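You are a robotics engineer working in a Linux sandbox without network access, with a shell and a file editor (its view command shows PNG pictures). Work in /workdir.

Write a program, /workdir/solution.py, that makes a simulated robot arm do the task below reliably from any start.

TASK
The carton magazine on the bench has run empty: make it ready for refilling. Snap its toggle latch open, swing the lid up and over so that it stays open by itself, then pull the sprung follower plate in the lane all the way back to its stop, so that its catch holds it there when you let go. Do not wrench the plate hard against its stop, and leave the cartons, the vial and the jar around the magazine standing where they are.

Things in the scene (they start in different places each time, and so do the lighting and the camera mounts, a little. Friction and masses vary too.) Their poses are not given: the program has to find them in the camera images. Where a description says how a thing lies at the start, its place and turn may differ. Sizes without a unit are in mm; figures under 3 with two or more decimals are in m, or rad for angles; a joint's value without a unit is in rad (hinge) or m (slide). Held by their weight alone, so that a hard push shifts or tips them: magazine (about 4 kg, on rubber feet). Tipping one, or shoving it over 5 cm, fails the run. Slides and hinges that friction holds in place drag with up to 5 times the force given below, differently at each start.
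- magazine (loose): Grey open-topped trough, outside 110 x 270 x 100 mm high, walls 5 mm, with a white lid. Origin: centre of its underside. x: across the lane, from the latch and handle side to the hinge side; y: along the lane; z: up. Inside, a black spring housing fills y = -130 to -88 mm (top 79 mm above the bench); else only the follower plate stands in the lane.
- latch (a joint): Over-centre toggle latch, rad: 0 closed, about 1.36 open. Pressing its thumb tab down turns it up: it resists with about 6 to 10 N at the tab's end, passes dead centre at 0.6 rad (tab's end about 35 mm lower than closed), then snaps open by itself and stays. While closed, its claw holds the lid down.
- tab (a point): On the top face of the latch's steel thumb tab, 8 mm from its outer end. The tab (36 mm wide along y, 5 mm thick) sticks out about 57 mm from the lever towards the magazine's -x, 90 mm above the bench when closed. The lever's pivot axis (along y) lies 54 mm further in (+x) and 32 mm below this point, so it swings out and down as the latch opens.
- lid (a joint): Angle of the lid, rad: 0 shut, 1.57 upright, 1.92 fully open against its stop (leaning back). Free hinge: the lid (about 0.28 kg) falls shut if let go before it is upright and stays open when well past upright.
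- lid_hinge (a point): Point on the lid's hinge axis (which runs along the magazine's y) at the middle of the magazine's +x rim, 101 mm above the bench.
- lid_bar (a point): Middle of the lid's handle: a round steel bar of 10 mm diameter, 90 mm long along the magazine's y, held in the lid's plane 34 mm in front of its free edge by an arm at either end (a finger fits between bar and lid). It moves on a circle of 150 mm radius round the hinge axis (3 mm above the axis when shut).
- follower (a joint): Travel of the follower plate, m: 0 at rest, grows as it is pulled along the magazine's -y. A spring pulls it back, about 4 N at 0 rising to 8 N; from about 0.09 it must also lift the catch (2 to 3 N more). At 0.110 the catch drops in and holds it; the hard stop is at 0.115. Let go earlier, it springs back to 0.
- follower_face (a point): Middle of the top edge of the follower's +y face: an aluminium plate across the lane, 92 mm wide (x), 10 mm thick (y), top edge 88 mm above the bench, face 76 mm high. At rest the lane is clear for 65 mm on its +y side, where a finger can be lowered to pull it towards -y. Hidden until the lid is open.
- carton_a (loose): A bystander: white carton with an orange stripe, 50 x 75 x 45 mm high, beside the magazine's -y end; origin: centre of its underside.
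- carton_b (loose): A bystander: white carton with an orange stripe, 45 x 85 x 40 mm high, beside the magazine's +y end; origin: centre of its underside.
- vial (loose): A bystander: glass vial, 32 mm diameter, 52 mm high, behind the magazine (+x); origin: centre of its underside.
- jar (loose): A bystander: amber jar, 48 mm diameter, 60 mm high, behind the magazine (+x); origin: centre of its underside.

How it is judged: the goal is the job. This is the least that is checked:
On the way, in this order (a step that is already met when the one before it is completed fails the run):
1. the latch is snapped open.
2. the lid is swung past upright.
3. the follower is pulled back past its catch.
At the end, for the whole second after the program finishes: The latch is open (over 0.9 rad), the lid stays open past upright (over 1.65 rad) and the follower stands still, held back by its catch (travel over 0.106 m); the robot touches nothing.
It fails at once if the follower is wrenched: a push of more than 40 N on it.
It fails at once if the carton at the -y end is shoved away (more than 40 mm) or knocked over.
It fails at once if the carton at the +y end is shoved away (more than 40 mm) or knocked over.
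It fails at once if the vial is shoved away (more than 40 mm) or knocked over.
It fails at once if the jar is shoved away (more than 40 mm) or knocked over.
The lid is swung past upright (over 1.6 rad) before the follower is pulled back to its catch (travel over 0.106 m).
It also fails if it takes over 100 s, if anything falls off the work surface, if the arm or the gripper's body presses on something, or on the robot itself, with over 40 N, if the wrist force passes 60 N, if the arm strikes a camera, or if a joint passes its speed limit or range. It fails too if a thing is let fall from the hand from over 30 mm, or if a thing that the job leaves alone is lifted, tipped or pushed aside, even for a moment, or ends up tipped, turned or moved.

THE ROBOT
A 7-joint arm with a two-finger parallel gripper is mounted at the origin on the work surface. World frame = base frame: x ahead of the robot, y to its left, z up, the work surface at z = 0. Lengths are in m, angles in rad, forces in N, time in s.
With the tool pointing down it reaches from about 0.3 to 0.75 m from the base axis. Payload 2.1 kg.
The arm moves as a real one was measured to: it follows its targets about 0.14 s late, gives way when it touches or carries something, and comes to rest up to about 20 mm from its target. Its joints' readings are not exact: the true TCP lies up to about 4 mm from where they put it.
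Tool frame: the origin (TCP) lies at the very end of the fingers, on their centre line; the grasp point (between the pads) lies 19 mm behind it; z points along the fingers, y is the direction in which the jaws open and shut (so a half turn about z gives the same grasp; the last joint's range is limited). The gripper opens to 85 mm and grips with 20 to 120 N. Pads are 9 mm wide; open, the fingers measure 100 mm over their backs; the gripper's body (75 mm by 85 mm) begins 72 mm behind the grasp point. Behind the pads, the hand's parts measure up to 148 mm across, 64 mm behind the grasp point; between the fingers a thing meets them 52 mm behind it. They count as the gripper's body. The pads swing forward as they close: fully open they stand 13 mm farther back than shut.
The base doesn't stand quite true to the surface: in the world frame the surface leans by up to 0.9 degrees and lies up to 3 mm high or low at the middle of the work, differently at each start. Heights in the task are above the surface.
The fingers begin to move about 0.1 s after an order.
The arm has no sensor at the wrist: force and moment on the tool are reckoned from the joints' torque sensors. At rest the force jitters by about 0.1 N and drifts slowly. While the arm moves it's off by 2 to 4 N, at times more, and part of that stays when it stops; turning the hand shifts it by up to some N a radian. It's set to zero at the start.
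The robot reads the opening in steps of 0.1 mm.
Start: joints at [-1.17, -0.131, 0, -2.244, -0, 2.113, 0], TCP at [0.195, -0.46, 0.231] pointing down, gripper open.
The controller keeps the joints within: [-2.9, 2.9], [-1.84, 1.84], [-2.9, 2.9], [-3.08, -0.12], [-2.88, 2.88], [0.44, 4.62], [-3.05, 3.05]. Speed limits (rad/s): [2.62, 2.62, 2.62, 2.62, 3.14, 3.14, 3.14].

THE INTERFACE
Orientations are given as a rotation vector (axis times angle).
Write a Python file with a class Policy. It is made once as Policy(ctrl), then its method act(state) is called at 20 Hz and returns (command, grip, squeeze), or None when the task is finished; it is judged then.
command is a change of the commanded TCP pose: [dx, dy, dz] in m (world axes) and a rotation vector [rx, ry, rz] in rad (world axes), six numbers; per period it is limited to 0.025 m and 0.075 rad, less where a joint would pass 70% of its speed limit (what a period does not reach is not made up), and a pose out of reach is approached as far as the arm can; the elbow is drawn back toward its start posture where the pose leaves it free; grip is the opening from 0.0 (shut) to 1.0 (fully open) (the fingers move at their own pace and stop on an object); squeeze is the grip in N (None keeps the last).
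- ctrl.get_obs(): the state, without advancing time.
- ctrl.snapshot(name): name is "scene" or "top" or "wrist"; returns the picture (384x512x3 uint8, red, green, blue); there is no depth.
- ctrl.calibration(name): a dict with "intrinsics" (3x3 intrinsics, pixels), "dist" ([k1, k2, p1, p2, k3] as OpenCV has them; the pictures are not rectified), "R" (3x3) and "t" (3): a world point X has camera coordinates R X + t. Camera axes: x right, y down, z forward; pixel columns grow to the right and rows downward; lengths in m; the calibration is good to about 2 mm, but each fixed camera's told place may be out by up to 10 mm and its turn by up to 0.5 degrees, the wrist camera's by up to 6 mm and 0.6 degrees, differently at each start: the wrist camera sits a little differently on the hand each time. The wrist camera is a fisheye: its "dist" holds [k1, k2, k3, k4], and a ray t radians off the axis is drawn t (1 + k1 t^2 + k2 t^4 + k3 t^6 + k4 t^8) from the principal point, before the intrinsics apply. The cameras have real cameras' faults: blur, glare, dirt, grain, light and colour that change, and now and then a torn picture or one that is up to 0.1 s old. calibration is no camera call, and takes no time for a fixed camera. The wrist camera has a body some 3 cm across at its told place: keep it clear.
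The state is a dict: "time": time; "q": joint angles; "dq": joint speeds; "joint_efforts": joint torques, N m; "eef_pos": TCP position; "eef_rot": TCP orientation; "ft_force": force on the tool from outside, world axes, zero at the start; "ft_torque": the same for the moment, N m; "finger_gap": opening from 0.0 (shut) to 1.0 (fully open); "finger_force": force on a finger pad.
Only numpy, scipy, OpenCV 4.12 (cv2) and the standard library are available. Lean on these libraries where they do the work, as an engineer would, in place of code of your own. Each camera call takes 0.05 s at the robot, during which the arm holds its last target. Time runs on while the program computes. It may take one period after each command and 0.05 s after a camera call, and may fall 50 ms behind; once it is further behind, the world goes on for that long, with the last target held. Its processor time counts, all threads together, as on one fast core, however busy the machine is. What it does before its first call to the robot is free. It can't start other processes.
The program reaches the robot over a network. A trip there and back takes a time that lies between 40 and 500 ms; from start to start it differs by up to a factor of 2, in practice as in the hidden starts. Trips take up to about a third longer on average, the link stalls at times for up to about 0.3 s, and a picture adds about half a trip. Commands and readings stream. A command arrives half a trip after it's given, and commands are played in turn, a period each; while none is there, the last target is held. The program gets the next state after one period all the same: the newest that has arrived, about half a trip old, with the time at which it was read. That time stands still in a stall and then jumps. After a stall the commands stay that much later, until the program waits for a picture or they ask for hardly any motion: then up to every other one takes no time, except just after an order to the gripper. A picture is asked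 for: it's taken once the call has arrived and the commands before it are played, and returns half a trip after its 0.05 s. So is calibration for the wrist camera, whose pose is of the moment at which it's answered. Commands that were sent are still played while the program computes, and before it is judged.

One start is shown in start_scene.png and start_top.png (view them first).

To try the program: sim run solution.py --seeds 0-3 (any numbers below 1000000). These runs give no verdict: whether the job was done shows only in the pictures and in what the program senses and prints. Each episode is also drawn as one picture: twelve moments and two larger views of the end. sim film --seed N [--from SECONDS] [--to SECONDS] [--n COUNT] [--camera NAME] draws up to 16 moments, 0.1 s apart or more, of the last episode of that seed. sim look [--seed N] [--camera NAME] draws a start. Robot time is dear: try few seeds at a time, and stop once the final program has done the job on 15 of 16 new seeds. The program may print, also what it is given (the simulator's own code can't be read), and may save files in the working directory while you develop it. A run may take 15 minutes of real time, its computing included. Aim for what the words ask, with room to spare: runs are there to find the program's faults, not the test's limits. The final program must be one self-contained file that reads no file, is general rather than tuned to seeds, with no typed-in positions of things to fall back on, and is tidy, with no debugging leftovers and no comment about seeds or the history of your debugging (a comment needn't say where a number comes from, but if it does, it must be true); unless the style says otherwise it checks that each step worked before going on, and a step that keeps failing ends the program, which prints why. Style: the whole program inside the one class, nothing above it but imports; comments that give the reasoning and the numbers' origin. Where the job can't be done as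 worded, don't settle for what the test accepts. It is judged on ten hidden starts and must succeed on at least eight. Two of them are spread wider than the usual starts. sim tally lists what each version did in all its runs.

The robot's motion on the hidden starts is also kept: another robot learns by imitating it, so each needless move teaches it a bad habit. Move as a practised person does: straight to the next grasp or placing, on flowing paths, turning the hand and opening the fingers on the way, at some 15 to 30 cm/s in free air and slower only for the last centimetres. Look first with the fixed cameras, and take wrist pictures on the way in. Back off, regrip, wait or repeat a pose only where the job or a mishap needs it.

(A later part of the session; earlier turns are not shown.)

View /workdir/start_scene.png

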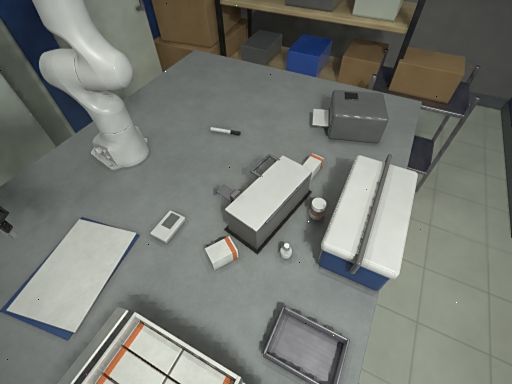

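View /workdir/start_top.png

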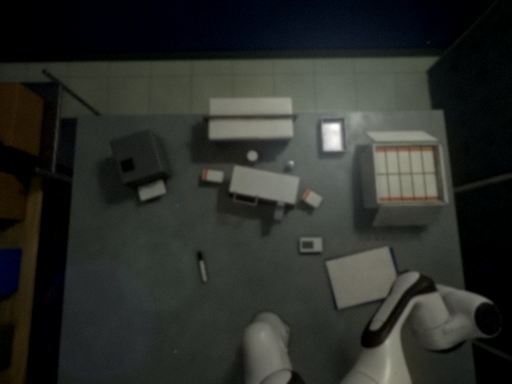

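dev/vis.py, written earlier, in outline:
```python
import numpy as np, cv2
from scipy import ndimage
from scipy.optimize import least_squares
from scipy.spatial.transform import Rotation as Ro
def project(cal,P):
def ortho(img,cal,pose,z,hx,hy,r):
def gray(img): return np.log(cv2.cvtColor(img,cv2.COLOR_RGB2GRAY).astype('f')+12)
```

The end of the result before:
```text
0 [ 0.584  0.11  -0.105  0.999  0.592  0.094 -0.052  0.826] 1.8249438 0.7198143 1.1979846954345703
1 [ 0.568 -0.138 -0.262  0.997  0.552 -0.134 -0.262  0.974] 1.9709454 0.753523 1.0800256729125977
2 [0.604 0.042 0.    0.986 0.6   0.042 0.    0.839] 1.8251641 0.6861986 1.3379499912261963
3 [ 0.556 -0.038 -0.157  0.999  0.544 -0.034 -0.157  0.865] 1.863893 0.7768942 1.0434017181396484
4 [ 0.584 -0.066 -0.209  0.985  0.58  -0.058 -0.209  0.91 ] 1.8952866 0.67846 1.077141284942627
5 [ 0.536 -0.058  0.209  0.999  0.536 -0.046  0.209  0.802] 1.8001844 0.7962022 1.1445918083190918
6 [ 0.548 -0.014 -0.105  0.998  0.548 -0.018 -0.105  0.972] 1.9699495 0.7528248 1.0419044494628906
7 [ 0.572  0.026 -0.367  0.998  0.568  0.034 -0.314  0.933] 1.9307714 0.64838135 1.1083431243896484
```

```bash
cd /workdir; (cat dev/vis.py | sed '/^if __name__/,$d'; cat <<'E'
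import pickle,os,time
class Policy:
    def __init__(s,ctrl):
        s.c=ctrl; s.g=s.run(); s.log=[]; s.pics=[]; s.grip=1.
    def act(s,st):
        s.st=st
        try: c=next(s.g)
        except StopIteration:
            pickle.dump((s.log,s.pics,s.pose),open(f'/workdir/data/e{int(time.time()*100)}.pkl','wb')); return None
        s.log.append((st,s.p.copy(),s.R.as_rotvec()))
        return c,s.grip,20
    def snap(s,names=('wrist',)):
        for n in names:
            im=s.c.snapshot(n); st=s.c.get_obs(); s.pics.append((n,im,s.c.calibration(n),st))
    def move(s,p,R,T,hold=0):
        p0,R0=s.p.copy(),s.R; rv=(R*R0.inv()).as_rotvec(); n=int(T*20)
        for i in range(1,n+1):
            u=i/n; u=u**3*(10-15*u+6*u*u); q=p0+(p-p0)*u; Q=Ro.from_rotvec(rv*u)*R0
            c=np.r_[q-s.p,(Q*s.R.inv()).as_rotvec()]; s.p,s.R=q,Q
            yield c
        for i in range(int(hold*20)): yield np.zeros(6)
    def run(s):
        s.p=s.st['eef_pos'].copy(); s.R=Ro.from_rotvec(s.st['eef_rot'])
        s.snap(('top','scene'))
        o,_,_=coarse([(p[1],p[2]) for p in s.pics]); s.pose=m=o[:,:3].mean(0); print(m)
        Rz=Ro.from_euler('z',m[2]); W=lambda *a:Rz.apply(a)+[m[0],m[1],0]
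        D=lambda a:Rz*Ro.from_euler('z',a)*Ro.from_euler('x',np.pi)
        s.grip=0
        yield from s.move(W(-.11,-.08,.16),D(0),3,1); s.snap()
        yield from s.move(W(-.11,-.08,.16),D(np.pi/2),2.5,1); s.snap()
        s.grip=.38
        yield from s.move(W(-.095,.065,.15),D(np.pi/2),1.5,1); s.snap(('wrist','scene'))
        yield from s.move(W(-.095,.065,.15),D(0),2.5,1); s.snap(('wrist','scene'))
        s.grip=0
        yield from s.move(W(-.115,-.08,.115),D(0),1.5,1); s.snap()
        yield from s.move(W(-.125,-.08,.035),D(0),4,1); s.snap(('wrist','scene'))
        yield from s.move(W(-.125,-.08,.15),D(0),1.5,1); s.snap(('wrist','scene'))
E
) > dev/ex1.py; sim run dev/ex1.py --seeds 3; ls data pics
```

```text
seed 3: ran (29.98 s, 0.34 s of it while the program computed)
  peaks (forces smoothed over 0.04 s; joint_speed as a share of its limit): {'wrist_N': 8.7, 'joint_speed': 0.37}
  printed:
    [0.602 0.042 0.   ]
seed 3 drawn, picture: /workdir/pics/film_9_3.png
1 run
data:
e179921629005.pkl
g0.pkl
g1.pkl
g2.pkl
g3.pkl
g4.pkl
g5.pkl
g6.pkl
g7.pkl

pics:
a.png
film_9_3.png
look_1.png
look_2.png
look_3.png
look_4.png
look_5.png
```

```bash
cd /workdir; cat > dev/v2.py <<'E'
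import sys,glob,pickle; sys.path.insert(0,'dev')
from vis import *
np.set_printoptions(precision=1,suppress=True,linewidth=200)
log,pics,m=pickle.load(open(sorted(glob.glob('data/e*.pkl'))[-1],'rb'))
for st,p,r in log[::5]:
    print('%.2f'%st['time'],p*1e3,(st['eef_pos']-p)*1e3,np.degrees((Ro.from_rotvec(st['eef_rot'])*Ro.from_rotvec(r).inv()).as_rotvec()),st['ft_force'],'%.2f'%st['finger_gap'])
W=[p for p in pics if p[0]=='wrist']
t=[cv2.resize(p[1][40:330,96:416],None,fx=2,fy=2,interpolation=cv2.INTER_CUBIC) for p in W]
cv2.imwrite('pics/a.png',np.vstack([np.hstack(t[:3]),np.hstack(t[4:7])])[...,::-1])
t=[ortho(p[1],p[2],m,.104,.16,.2,.0005) for p in W[:4]]
cv2.imwrite('pics/b.png',np.vstack([np.hstack(t[:2]),np.hstack(t[2:])])[...,::-1])
E
python dev/v2.py
```

View /workdir/pics/film_9_3.png

View /workdir/pics/a.png

View /workdir/pics/b.png

```text
0.00 [ 195.1 -460.3  230.8] [-0. -0.  0.] [ 0.  0. -0.] [0. 0. 0.] 1.00
1.07 [ 197.6 -456.7  230.2] [-2.5 -3.6  0.6] [-0.   0.  -0.6] [-0.  -0.1  0. ] 1.00
1.32 [ 208.7 -440.9  227.6] [-13.3 -19.1   3.1] [ 0.  0. -3.] [-0.3 -0.1 -0.3] 0.58
1.57 [ 231.3 -408.9  222.2] [-28.4 -43.8   4.4] [ 0.4  0.3 -6.9] [-2.2 -1.3 -0.1] 0.14
1.80 [ 264.9 -361.   214.2] [-43.8 -71.7   4.8] [  1.    1.  -10.9] [-1.1 -2.8 -1.3] 0.00
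2.04 [ 306.9 -301.3  204.2] [-57.2 -93.8   8.5] [  0.8   1.6 -14.1] [-1.2 -2.3 -1.2] 0.00
2.31 [ 352.8 -236.   193.2] [-60.2 -98.5  11.2] [  0.5   1.6 -15.2] [-1.3 -2.2 -1.6] 0.00
2.55 [ 397.8 -172.1  182.5] [-61.8 -98.3  12. ] [  0.2   1.5 -15.6] [-1.3 -1.6 -0.8] 0.00
2.81 [ 436.8 -116.5  173.2] [-56.8 -84.2  12.5] [ -0.4   1.2 -13.8] [-0.8 -2.3 -1.5] 0.00
3.05 [466.3 -74.6 166.1] [-53.1 -67.   13.5] [ -1.3   0.5 -11.4] [-1.7 -0.9 -0.4] 0.00
3.32 [484.1 -49.2 161.9] [-38.8 -38.9   8.1] [-0.6  0.1 -7.5] [-2.2 -1.6 -1. ] 0.00
3.56 [491.2 -39.1 160.2] [-22.8 -16.5   3.6] [ 0.3  0.1 -4.4] [-1.8  0.  -1.5] 0.00
3.81 [492. -38. 160.] [-10.6  -0.2  -0.3] [ 0.6  0.3 -1.8] [-1.7 -0.4 -0.8] 0.00
4.05 [492. -38. 160.] [-6.7  3.7 -1.1] [ 0.6  0.3 -1. ] [-1.8 -0.4 -1.2] 0.00
4.30 [492. -38. 160.] [-6.5  2.7 -0.8] [ 0.6  0.3 -1. ] [-1.9 -0.1 -0.8] 0.00
4.55 [492. -38. 160.] [-6.4  2.8 -0.5] [ 0.7  0.2 -0.9] [-2.5 -0.5 -0.5] 0.00
4.81 [492. -38. 160.] [-6.4  2.9 -0.4] [ 0.7  0.2 -0.9] [-2.6 -0.  -0.5] 0.00
5.52 [492. -38. 160.] [-6.4  3.  -0.5] [ 0.7  0.2 -2.1] [-2.1  0.2 -1.1] 0.00
5.78 [492. -38. 160.] [-6.4  2.9 -0.4] [ 0.7  0.3 -7.1] [-1.2 -0.2 -0.9] 0.00
6.02 [492. -38. 160.] [-6.4  3.2 -0.4] [  0.7   0.3 -14.2] [-1.6  0.4 -1.1] 0.00
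6.27 [492. -38. 160.] [-6.4  3.  -0.4] [  0.7   0.4 -20.6] [-1.2 -0.4 -1. ] 0.00
6.52 [492. -38. 160.] [-6.4  3.  -0.4] [  0.8   0.4 -24.5] [-1.9 -0.3 -1.4] 0.00
6.77 [492. -38. 160.] [-6.4  3.  -0.4] [  0.9   0.4 -24.8] [-1.6 -1.  -0.9] 0.00
7.03 [492. -38. 160.] [-6.4  3.  -0.4] [  0.9   0.4 -21. ] [-2.  -1.9 -1.2] 0.00
7.28 [492. -38. 160.] [-6.4  3.1 -0.5] [  0.9   0.4 -15. ] [-2.4 -1.7 -1.2] 0.00
7.52 [492. -38. 160.] [-6.4  3.3 -0.5] [ 1.   0.3 -8.5] [-1.8 -1.6 -2. ] 0.00
7.77 [492. -38. 160.] [-6.5  3.5 -0.5] [ 0.9  0.3 -3.5] [-2.1 -1.5 -1.9] 0.00
8.02 [492. -38. 160.] [-6.4  3.6 -0.5] [ 0.9  0.3 -1.4] [-1.7 -1.7 -1.1] 0.00
8.26 [492. -38. 160.] [-6.5  3.6 -0.6] [ 0.9  0.3 -1.1] [-1.9 -2.  -1.4] 0.00
8.51 [492. -38. 160.] [-6.4  3.7 -0.6] [ 0.9  0.3 -1.1] [-1.9 -2.2 -1.5] 0.00
8.75 [492.  -37.9 160. ] [-6.4  3.6 -0.5] [ 0.9  0.3 -1.1] [-1.8 -1.9 -1.5] 0.00
9.50 [492.9 -29.6 159.4] [-7.3 -4.7  0. ] [ 0.9  0.3 -1. ] [-2.  -1.9 -1.4] 0.00
9.75 [495.9  -0.1 157.4] [-10.2 -31.9   1.9] [ 0.9  0.3 -0.8] [-1.6 -3.1 -0.9] 0.38
10.00 [500.4  43.5 154.4] [-13.4 -59.7   3.9] [0.9 0.3 0.3] [-1.  -3.1 -0.9] 0.38
10.25 [504.6  83.4 151.6] [-13.8 -60.6   4.4] [0.8 0.4 0.4] [-1.9 -3.9 -1.5] 0.38
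10.50 [506.7 104.2 150.2] [-12.4 -36.    2.9] [0.9 0.4 0.5] [-1.8 -2.4 -0.3] 0.38
10.75 [507. 107. 150.] [-9.6 -8.5  0.6] [1.  0.5 0.5] [-0.9 -2.7 -1.4] 0.38
11.00 [507. 107. 150.] [-7.4  0.3 -0.8] [1.1 0.6 0.5] [-1.8 -2.2 -1. ] 0.38
11.26 [507. 107. 150.] [-6.9  0.4 -0.8] [1.1 0.6 0.5] [-1.9 -2.4 -1.3] 0.38
11.49 [507. 107. 150.] [-6.9  0.3 -0.8] [1.1 0.6 0.5] [-2.1 -2.3 -1.6] 0.38
11.75 [507. 107. 150.] [-6.9  0.4 -0.8] [1.  0.6 0.5] [-2.1 -2.3 -1.6] 0.38
12.74 [507. 107. 150.] [-6.9  0.4 -0.8] [1.  0.6 1.8] [-2.1 -2.1 -1.8] 0.38
12.99 [507. 107. 150.] [-6.9  0.2 -0.8] [1.1 0.5 6.6] [-2.2 -1.8 -2.2] 0.38
13.25 [507. 107. 150.] [-6.9  0.3 -0.8] [ 1.1  0.5 13.4] [-2.2 -2.6 -1.4] 0.38
13.50 [507. 107. 150.] [-7.   0.5 -0.8] [ 1.1  0.4 19.7] [-1.5 -1.7 -0.7] 0.38
13.75 [507. 107. 150.] [-7.   0.7 -0.8] [ 1.1  0.4 23.5] [-4.1 -2.3 -0.3] 0.38
14.00 [507. 107. 150.] [-7.   0.8 -0.8] [ 1.1  0.4 23.8] [-1.3 -1.4 -0.9] 0.38
14.24 [507. 107. 150.] [-7.   0.8 -0.8] [ 1.   0.4 21. ] [-2.3 -1.6 -1.5] 0.38
14.50 [507. 107. 150.] [-7.   0.8 -0.8] [ 1.   0.4 14.5] [-2.4 -0.6 -1.2] 0.38
14.75 [507. 107. 150.] [-7.   0.6 -0.8] [0.9 0.5 7.6] [-2.2 -1.  -1.4] 0.38
15.00 [507. 107. 150.] [-6.9  0.4 -0.8] [0.9 0.5 2.4] [-2.1 -1.2 -1.5] 0.38
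15.24 [507. 107. 150.] [-6.9  0.2 -0.8] [0.9 0.6 0.8] [-1.5 -1.4 -0.4] 0.38
15.50 [507. 107. 150.] [-6.9  0.  -0.8] [0.9 0.6 0.6] [-1.2 -1.2 -0.9] 0.38
15.75 [507. 107. 150.] [-6.9  0.  -0.8] [0.9 0.6 0.6] [-1.  -1.2 -0.9] 0.38
16.00 [507.  106.9 150. ] [-6.9  0.1 -0.8] [0.9 0.6 0.6] [-0.9 -1.3 -0.8] 0.38
16.95 [505.8  98.6 148. ] [-5.7  8.4  1.2] [0.9 0.6 0.6] [-1.2 -1.3 -0.8] 0.38
17.20 [501.8  69.1 140.8] [-1.2 35.7  8.3] [0.9 0.6 0.3] [-0.7  1.2 -0.5] 0.00
17.46 [495.8  25.5 130.3] [ 6.  62.1 15.7] [ 0.7  0.6 -0.6] [-0.6  0.9 -1. ] 0.00
17.71 [490.3 -14.4 120.7] [ 8.8 62.8 13.7] [ 0.7  0.8 -0.8] [-0.8  1.2 -0.1] 0.00
17.96 [487.4 -35.2 115.7] [ 6.1 38.2  7.4] [ 0.7  0.7 -1. ] [-1.4  0.2 -0.2] 0.00
18.19 [487. -38. 115.] [ 1.6 12.4  2. ] [ 0.7  0.7 -1. ] [ 0.1 -1.6 -1. ] 0.00
18.47 [487. -38. 115.] [-0.2  3.8  0.1] [ 0.7  0.6 -1. ] [ 0.  -0.5 -1.4] 0.00
18.72 [487. -38. 115.] [-0.1  3.8  0.1] [ 0.7  0.6 -1. ] [ 0.1 -0.2 -1.3] 0.00
18.95 [487. -38. 115.] [-0.1  3.7  0.1] [ 0.7  0.6 -1. ] [ 0.2 -0.  -1.4] 0.00
19.21 [487. -38. 115.] [-0.1  3.7  0.1] [ 0.7  0.6 -1. ] [ 0.2 -0.  -1.3] 0.00
19.90 [487.  -38.  114.7] [-0.1  3.7  0.4] [ 0.7  0.6 -1. ] [ 0.2 -0.1 -1. ] 0.00
20.14 [486.8 -38.  113.3] [0.1 3.7 1.7] [ 0.7  0.6 -1. ] [-0.1  0.  -1. ] 0.00
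20.39 [486.4 -38.  110.4] [0.3 3.7 4.3] [ 0.7  0.6 -1. ] [-0.8  0.1 -0.9] 0.00
20.66 [485.8 -38.  105.6] [0.1 3.7 7.6] [ 0.7  0.5 -1. ] [-0.4 -0.  -0.6] 0.00
20.91 [485.  -38.   99.2] [ 0.   3.7 10.8] [ 0.7  0.5 -1. ] [ 0.  -0.3 -0.6] 0.00
21.15 [484.  -38.   91.3] [ 0.3  3.5 12.9] [ 0.7  0.5 -1. ] [-1.4 -0.5  0.4] 0.00
21.40 [482.9 -38.   82.5] [ 0.5  3.3 14.3] [ 0.6  0.5 -1. ] [ 0.  -1.3 -0. ] 0.00
21.65 [481.8 -38.   73.1] [ 0.3  3.1 15.5] [ 0.5  0.5 -1. ] [-3.6 -0.3  6.5] 0.00
21.88 [480.6 -38.   63.9] [ 0.8  3.1 23.6] [ 0.5  0.5 -0.9] [-3.5  0.2  8.2] -0.00
22.13 [479.5 -38.   55.4] [-1.8  3.1 25.7] [ 0.5  0.4 -0.9] [-4.4 -1.   6.7] -0.00
22.40 [478.6 -38.   48. ] [-5.6  3.1 18.2] [ 0.5  0.9 -0.9] [-4.4  0.5  1.9] -0.00
22.64 [477.9 -38.   42.3] [-3.9  2.9 10.5] [ 0.4  0.8 -0.9] [-3.9 -0.8 -0.6] 0.00
22.90 [477.4 -38.   38.2] [-9.9  2.9  1.5] [ 0.4  1.8 -0.9] [-3.5 -0.1 -3.1] 0.00
23.15 [477.1 -38.   36. ] [-10.5   2.8  -0.2] [ 0.4  1.9 -0.9] [-4.  -0.1  1. ] -0.00
23.40 [477.  -38.   35.1] [-10.4   2.8   0.4] [ 0.4  1.8 -0.9] [-4.  -0.5  1.4] -0.00
23.64 [477. -38.  35.] [-10.4   2.8   0.3] [ 0.4  1.7 -0.9] [-4.2 -0.1  1.7] -0.00
23.90 [477. -38.  35.] [-10.4   2.8   0.3] [ 0.4  1.7 -0.9] [-4.5 -0.1  2.1] -0.00
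24.15 [477. -38.  35.] [-10.4   2.8   0.2] [ 0.4  1.7 -0.9] [-4.5 -0.   2. ] -0.00
24.41 [477. -38.  35.] [-10.4   2.8   0.2] [ 0.4  1.7 -0.9] [-4.6  0.1  2.1] -0.00
24.63 [477. -38.  35.] [-10.4   2.8   0.2] [ 0.4  1.7 -0.9] [-4.6  0.   2.1] -0.00
25.62 [477.  -38.   41.7] [-10.4   2.8  -6.4] [ 0.4  1.7 -1. ] [-4.8  0.1  2.1] -0.00
25.88 [477.  -38.   65.1] [-10.4   2.8 -29.8] [ 0.5  1.7 -1. ] [-4.7  0.1  2.2] -0.00
26.11 [477.  -38.   99.7] [-10.1   2.9 -61.9] [ 0.5  1.7 -1. ] [-4.4  0.9 -5.3] 0.00
26.38 [477.  -38.  131.2] [ -6.4   3.3 -68.1] [ 0.6  1.5 -0.9] [-3.1 -1.5 -3.8] 0.00
26.63 [477.  -38.  147.8] [  4.3   3.7 -37. ] [ 0.7 -0.  -0.9] [-1.1 -0.1 -2.6] 0.00
26.88 [477. -38. 150.] [  3.9   4.1 -13.5] [ 0.8 -0.4 -0.8] [-0.8 -1.  -0.9] 0.00
27.12 [477. -38. 150.] [ 3.1  4.2 -7.6] [ 0.9 -0.3 -0.8] [-0.6 -0.4 -2.3] 0.00
27.38 [477. -38. 150.] [ 2.8  4.2 -7.7] [ 0.9 -0.3 -0.8] [-0.8 -0.9 -2.4] 0.00
27.62 [477. -38. 150.] [ 2.8  4.2 -7.7] [ 0.9 -0.3 -0.8] [-0.9 -1.  -2.6] 0.00
```

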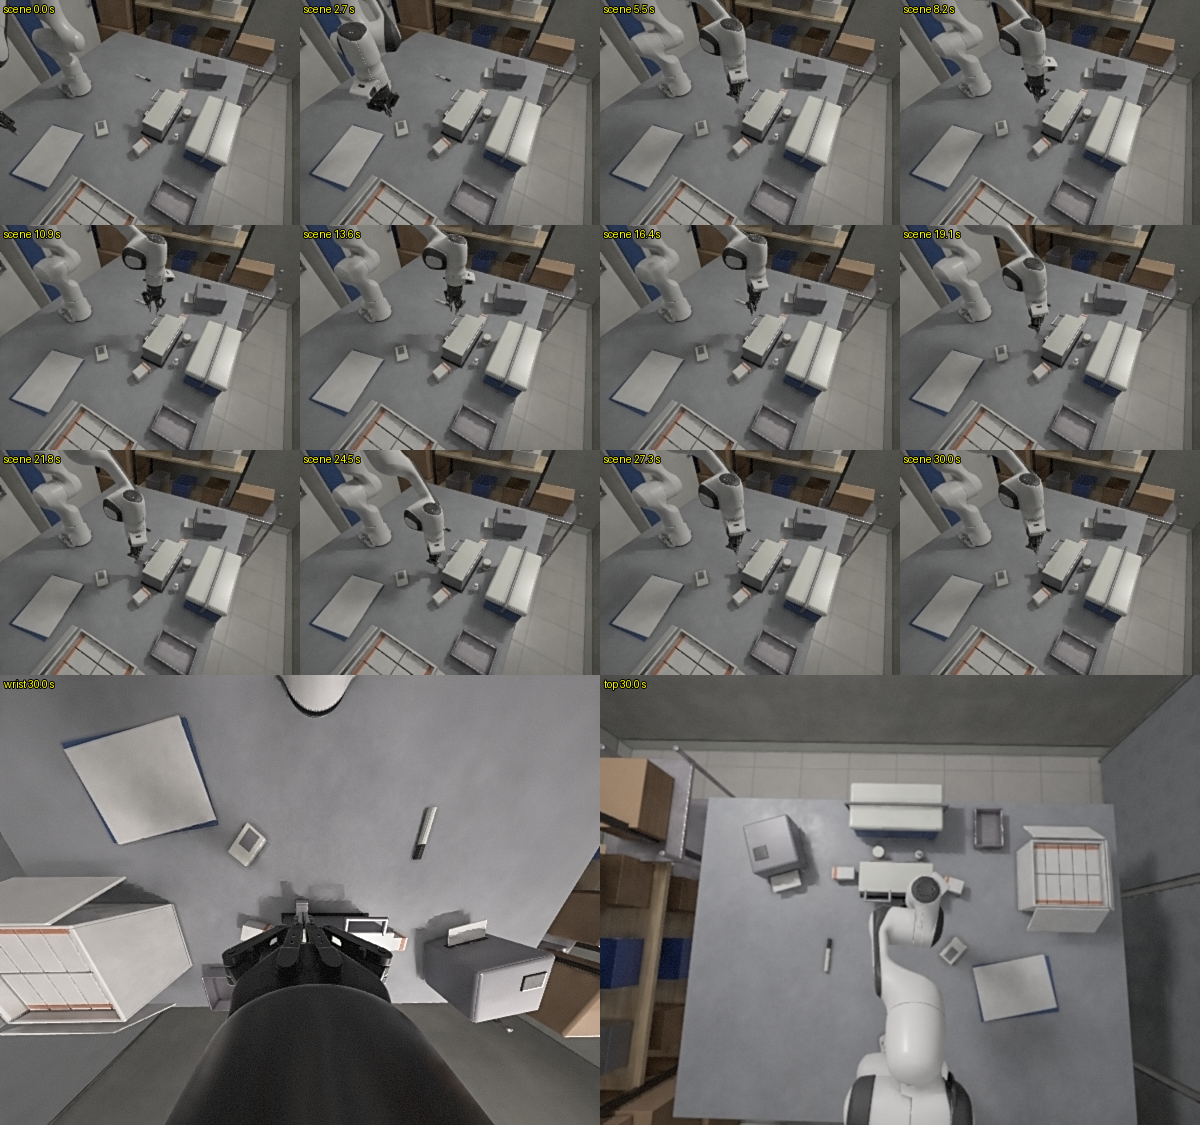

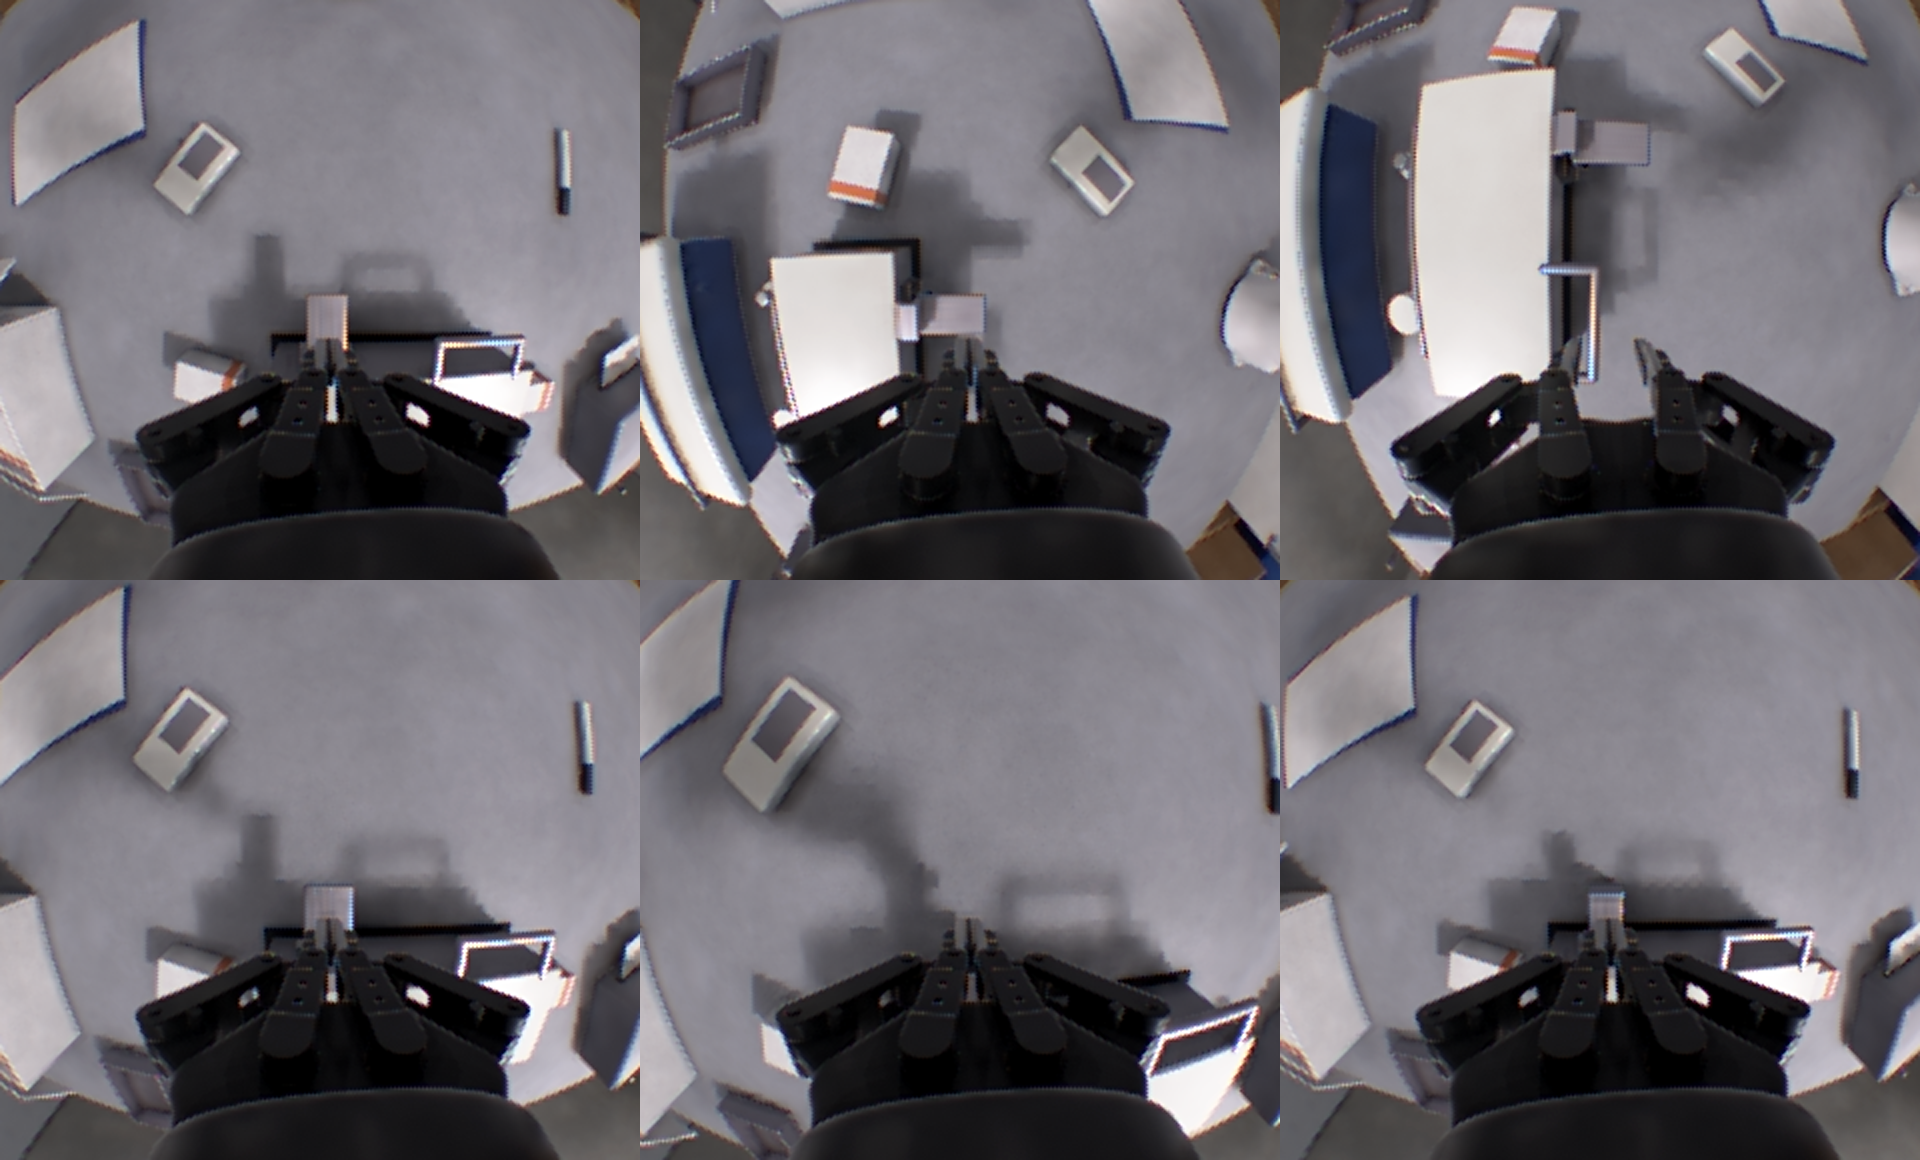

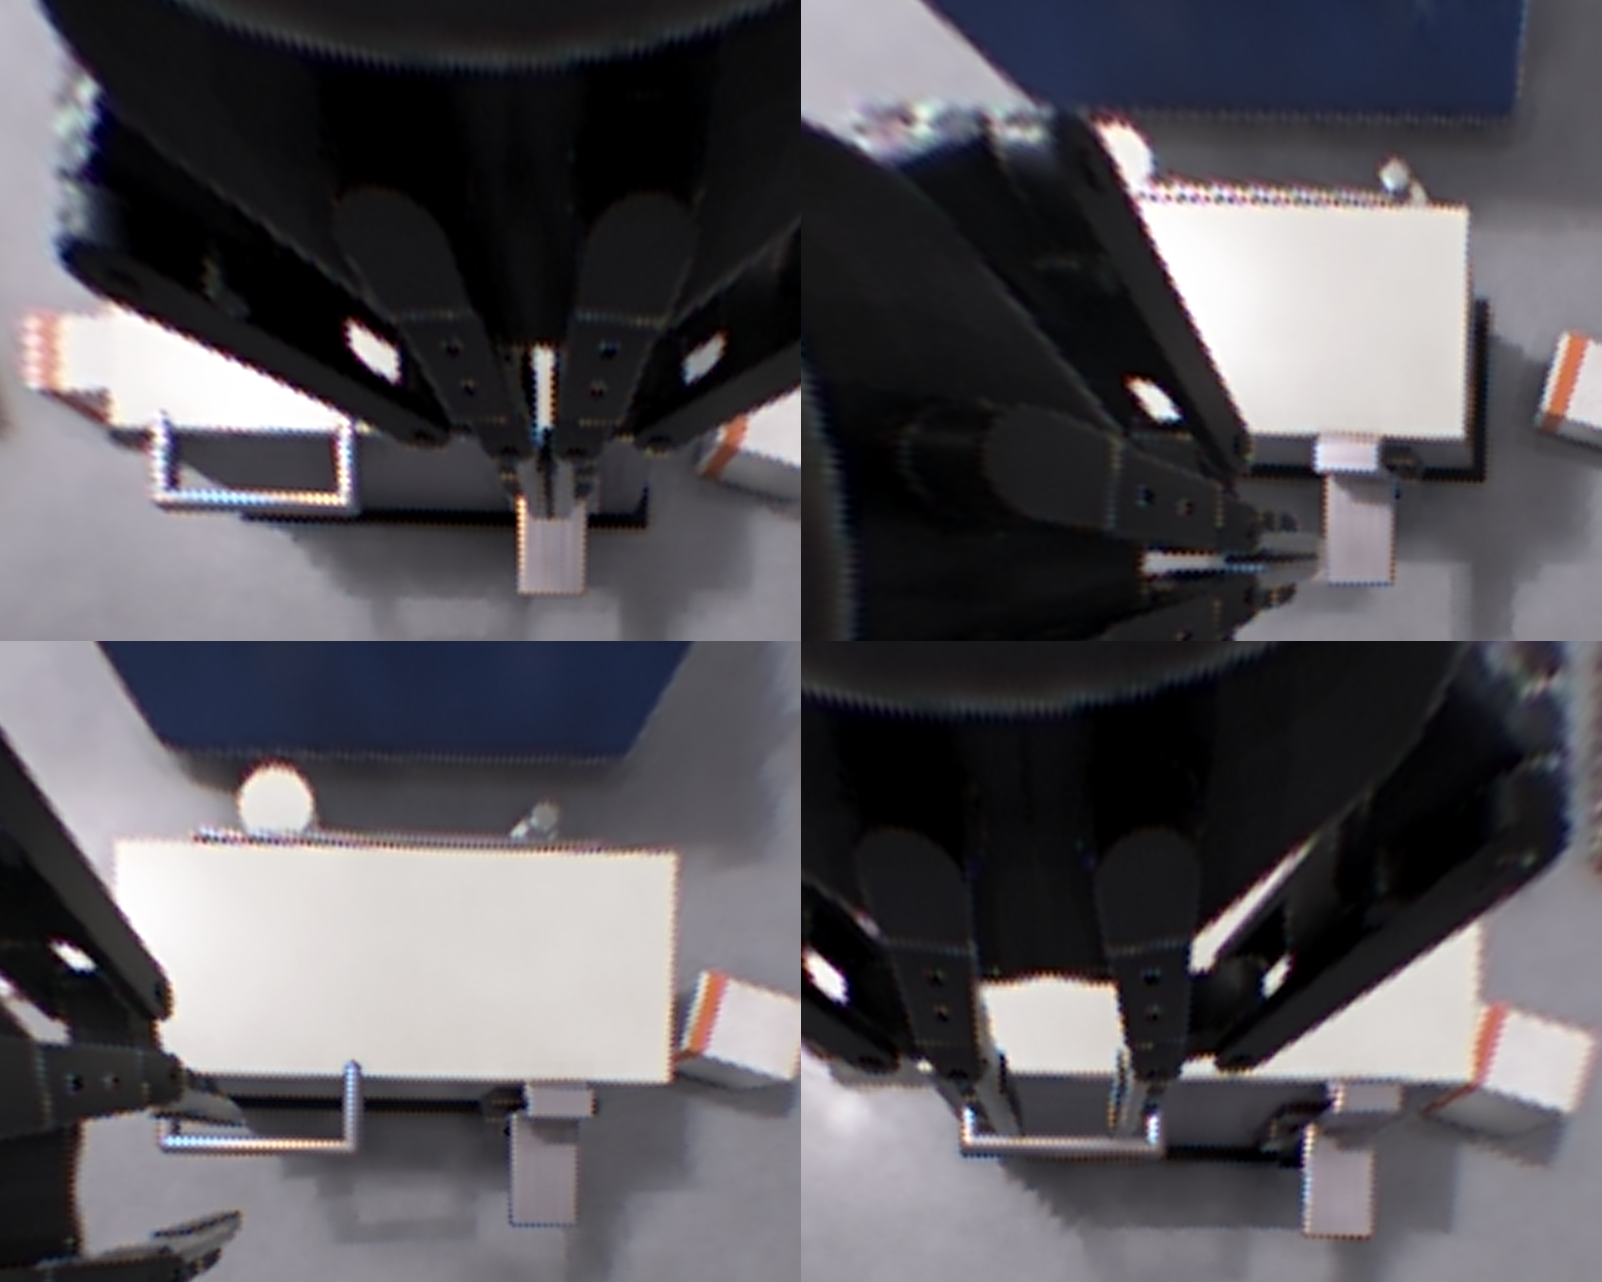

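```bash
cd /workdir; cat > dev/v3.py <<'E'
import sys,glob,pickle; sys.path.insert(0,'dev')
from vis import *
np.set_printoptions(precision=1,suppress=True,linewidth=200)
def W(m,P):
    return Ro.from_euler('z',m[2]).apply(P.reshape(-1,3)).reshape(P.shape)+[m[0],m[1],0]
def fit(img,cal,m,z,hx=.058,hy=.138):
    g=cv2.GaussianBlur(cv2.cvtColor(img,cv2.COLOR_RGB2GRAY).astype('f'),(0,0),.7); m=np.array(m[:3])
    for win in(.016,.008,.006):
        P=[];N=[]
        for s in(1,-1):
            for t in np.linspace(-.95,.95,30): P.append([s*hx,t*hy,z]);N.append([s,0,0])
            for t in np.linspace(-.9,.9,15): P.append([t*hx,s*hy,z]);N.append([0,s,0])
        P=np.array(P);N=np.array(N,float); o=np.arange(-win,win,.00025)
        uv=project(cal,W(m,P[:,None]+N[:,None]*o[:,None]))
        pr=cv2.remap(g,uv,None,cv2.INTER_CUBIC); d=ndimage.gaussian_filter1d(pr,3,axis=1,order=1)
        off=o[d.argmin(1)]; ok=np.ones(len(P),bool)
        if len(cal['dist'])==4: ok=uv[:,len(o)//2,1]<205+np.abs(uv[:,len(o)//2,0]-260)*.35
        def res(p): return ((p[0]-p[2]*P[:,1])*N[:,0]+(p[1]+p[2]*P[:,0])*N[:,1]+p[3]*abs(N[:,0])+p[4]*abs(N[:,1])-off)[ok]
        r=least_squares(res,np.zeros(5),loss='cauchy',f_scale=.001); p=r.x
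        m=np.r_[W(m,np.r_[p[:2],0])[:2],m[2]+p[2]]; hx+=p[3];hy+=p[4]
    return m,hx,hy,np.mean(abs(r.fun)<.002)
if __name__=='__main__':
  for k in range(8):
    d=pickle.load(open(f'data/g{k}.pkl','rb'))
    o,a,b=coarse([(d[n],d[n+'_cal']) for n in('top','scene')])
    for n,m in zip(('top','scene'),o):
        m,hx,hy,q=fit(d[n],d[n+'_cal'],m,.107); print(k,n,m*1e3,np.array([hx,hy])*2e3,round(q,2))
  log,pics,m0=pickle.load(open(sorted(glob.glob('data/e*.pkl'))[-1],'rb'))
  p=[p for p in pics if p[0]=='wrist'][2]
  m,hx,hy,q=fit(p[1],p[2],m0,.107); print(m*1e3,hx*2e3,hy*2e3,q)
  t=[]
  for z in(.104,.09):
    im=ortho(p[1],p[2],m,z,.15,.15,.00033333).copy()
    for i in range(0,901,30):
        cv2.line(im,(i,0),(i,900),(255,0,0) if i==450 else (0,160,0),1);cv2.line(im,(0,i),(900,i),(255,0,0) if i==450 else (0,160,0),1)
    t.append(im)
  cv2.imwrite('pics/a.png',np.hstack(t)[...,::-1])
E
python dev/v3.py
```

View /workdir/pics/a.png

```text
0 top [583.  107.1 -99.9] [117.5 271.7] 0.71
0 scene [596.9  88.6 -99.5] [117.9 270.1] 0.79
1 top [ 564.8 -139.  -273.9] [114.2 273.3] 0.78
1 scene [ 551.5 -136.  -265.9] [111.7 276.7] 0.96
2 top [602.2  40.7  -6.6] [114.9 271.9] 0.84
2 scene [605.8  41.7  -8.6] [117.2 268.9] 0.84
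3 top [ 557.4  -40.3 -169.4] [114.3 275.5] 0.84
3 scene [ 546.   -37.9 -156.9] [109.2 273.5] 0.92
4 top [ 585.3  -64.6 -211.3] [115.6 270.6] 0.72
4 scene [ 583.9  -60.8 -210.3] [112.2 273.9] 0.96
5 top [536.7 -57.3 203.3] [116.2 272.8] 0.77
5 scene [538.  -50.5 199.9] [110.7 275.1] 0.94
6 top [ 545.5  -17.1 -114. ] [113.6 271.9] 0.86
6 scene [ 552.4  -22.3 -106.6] [118.  271.9] 0.87
7 top [ 568.2   24.7 -348.2] [114.9 273.7] 0.77
7 scene [ 569.8   29.7 -345.2] [120.6 275.6] 0.89
[600.1  41.7 -21.4] 112.97230060269762 267.83883963524954 0.9864864864864865
```

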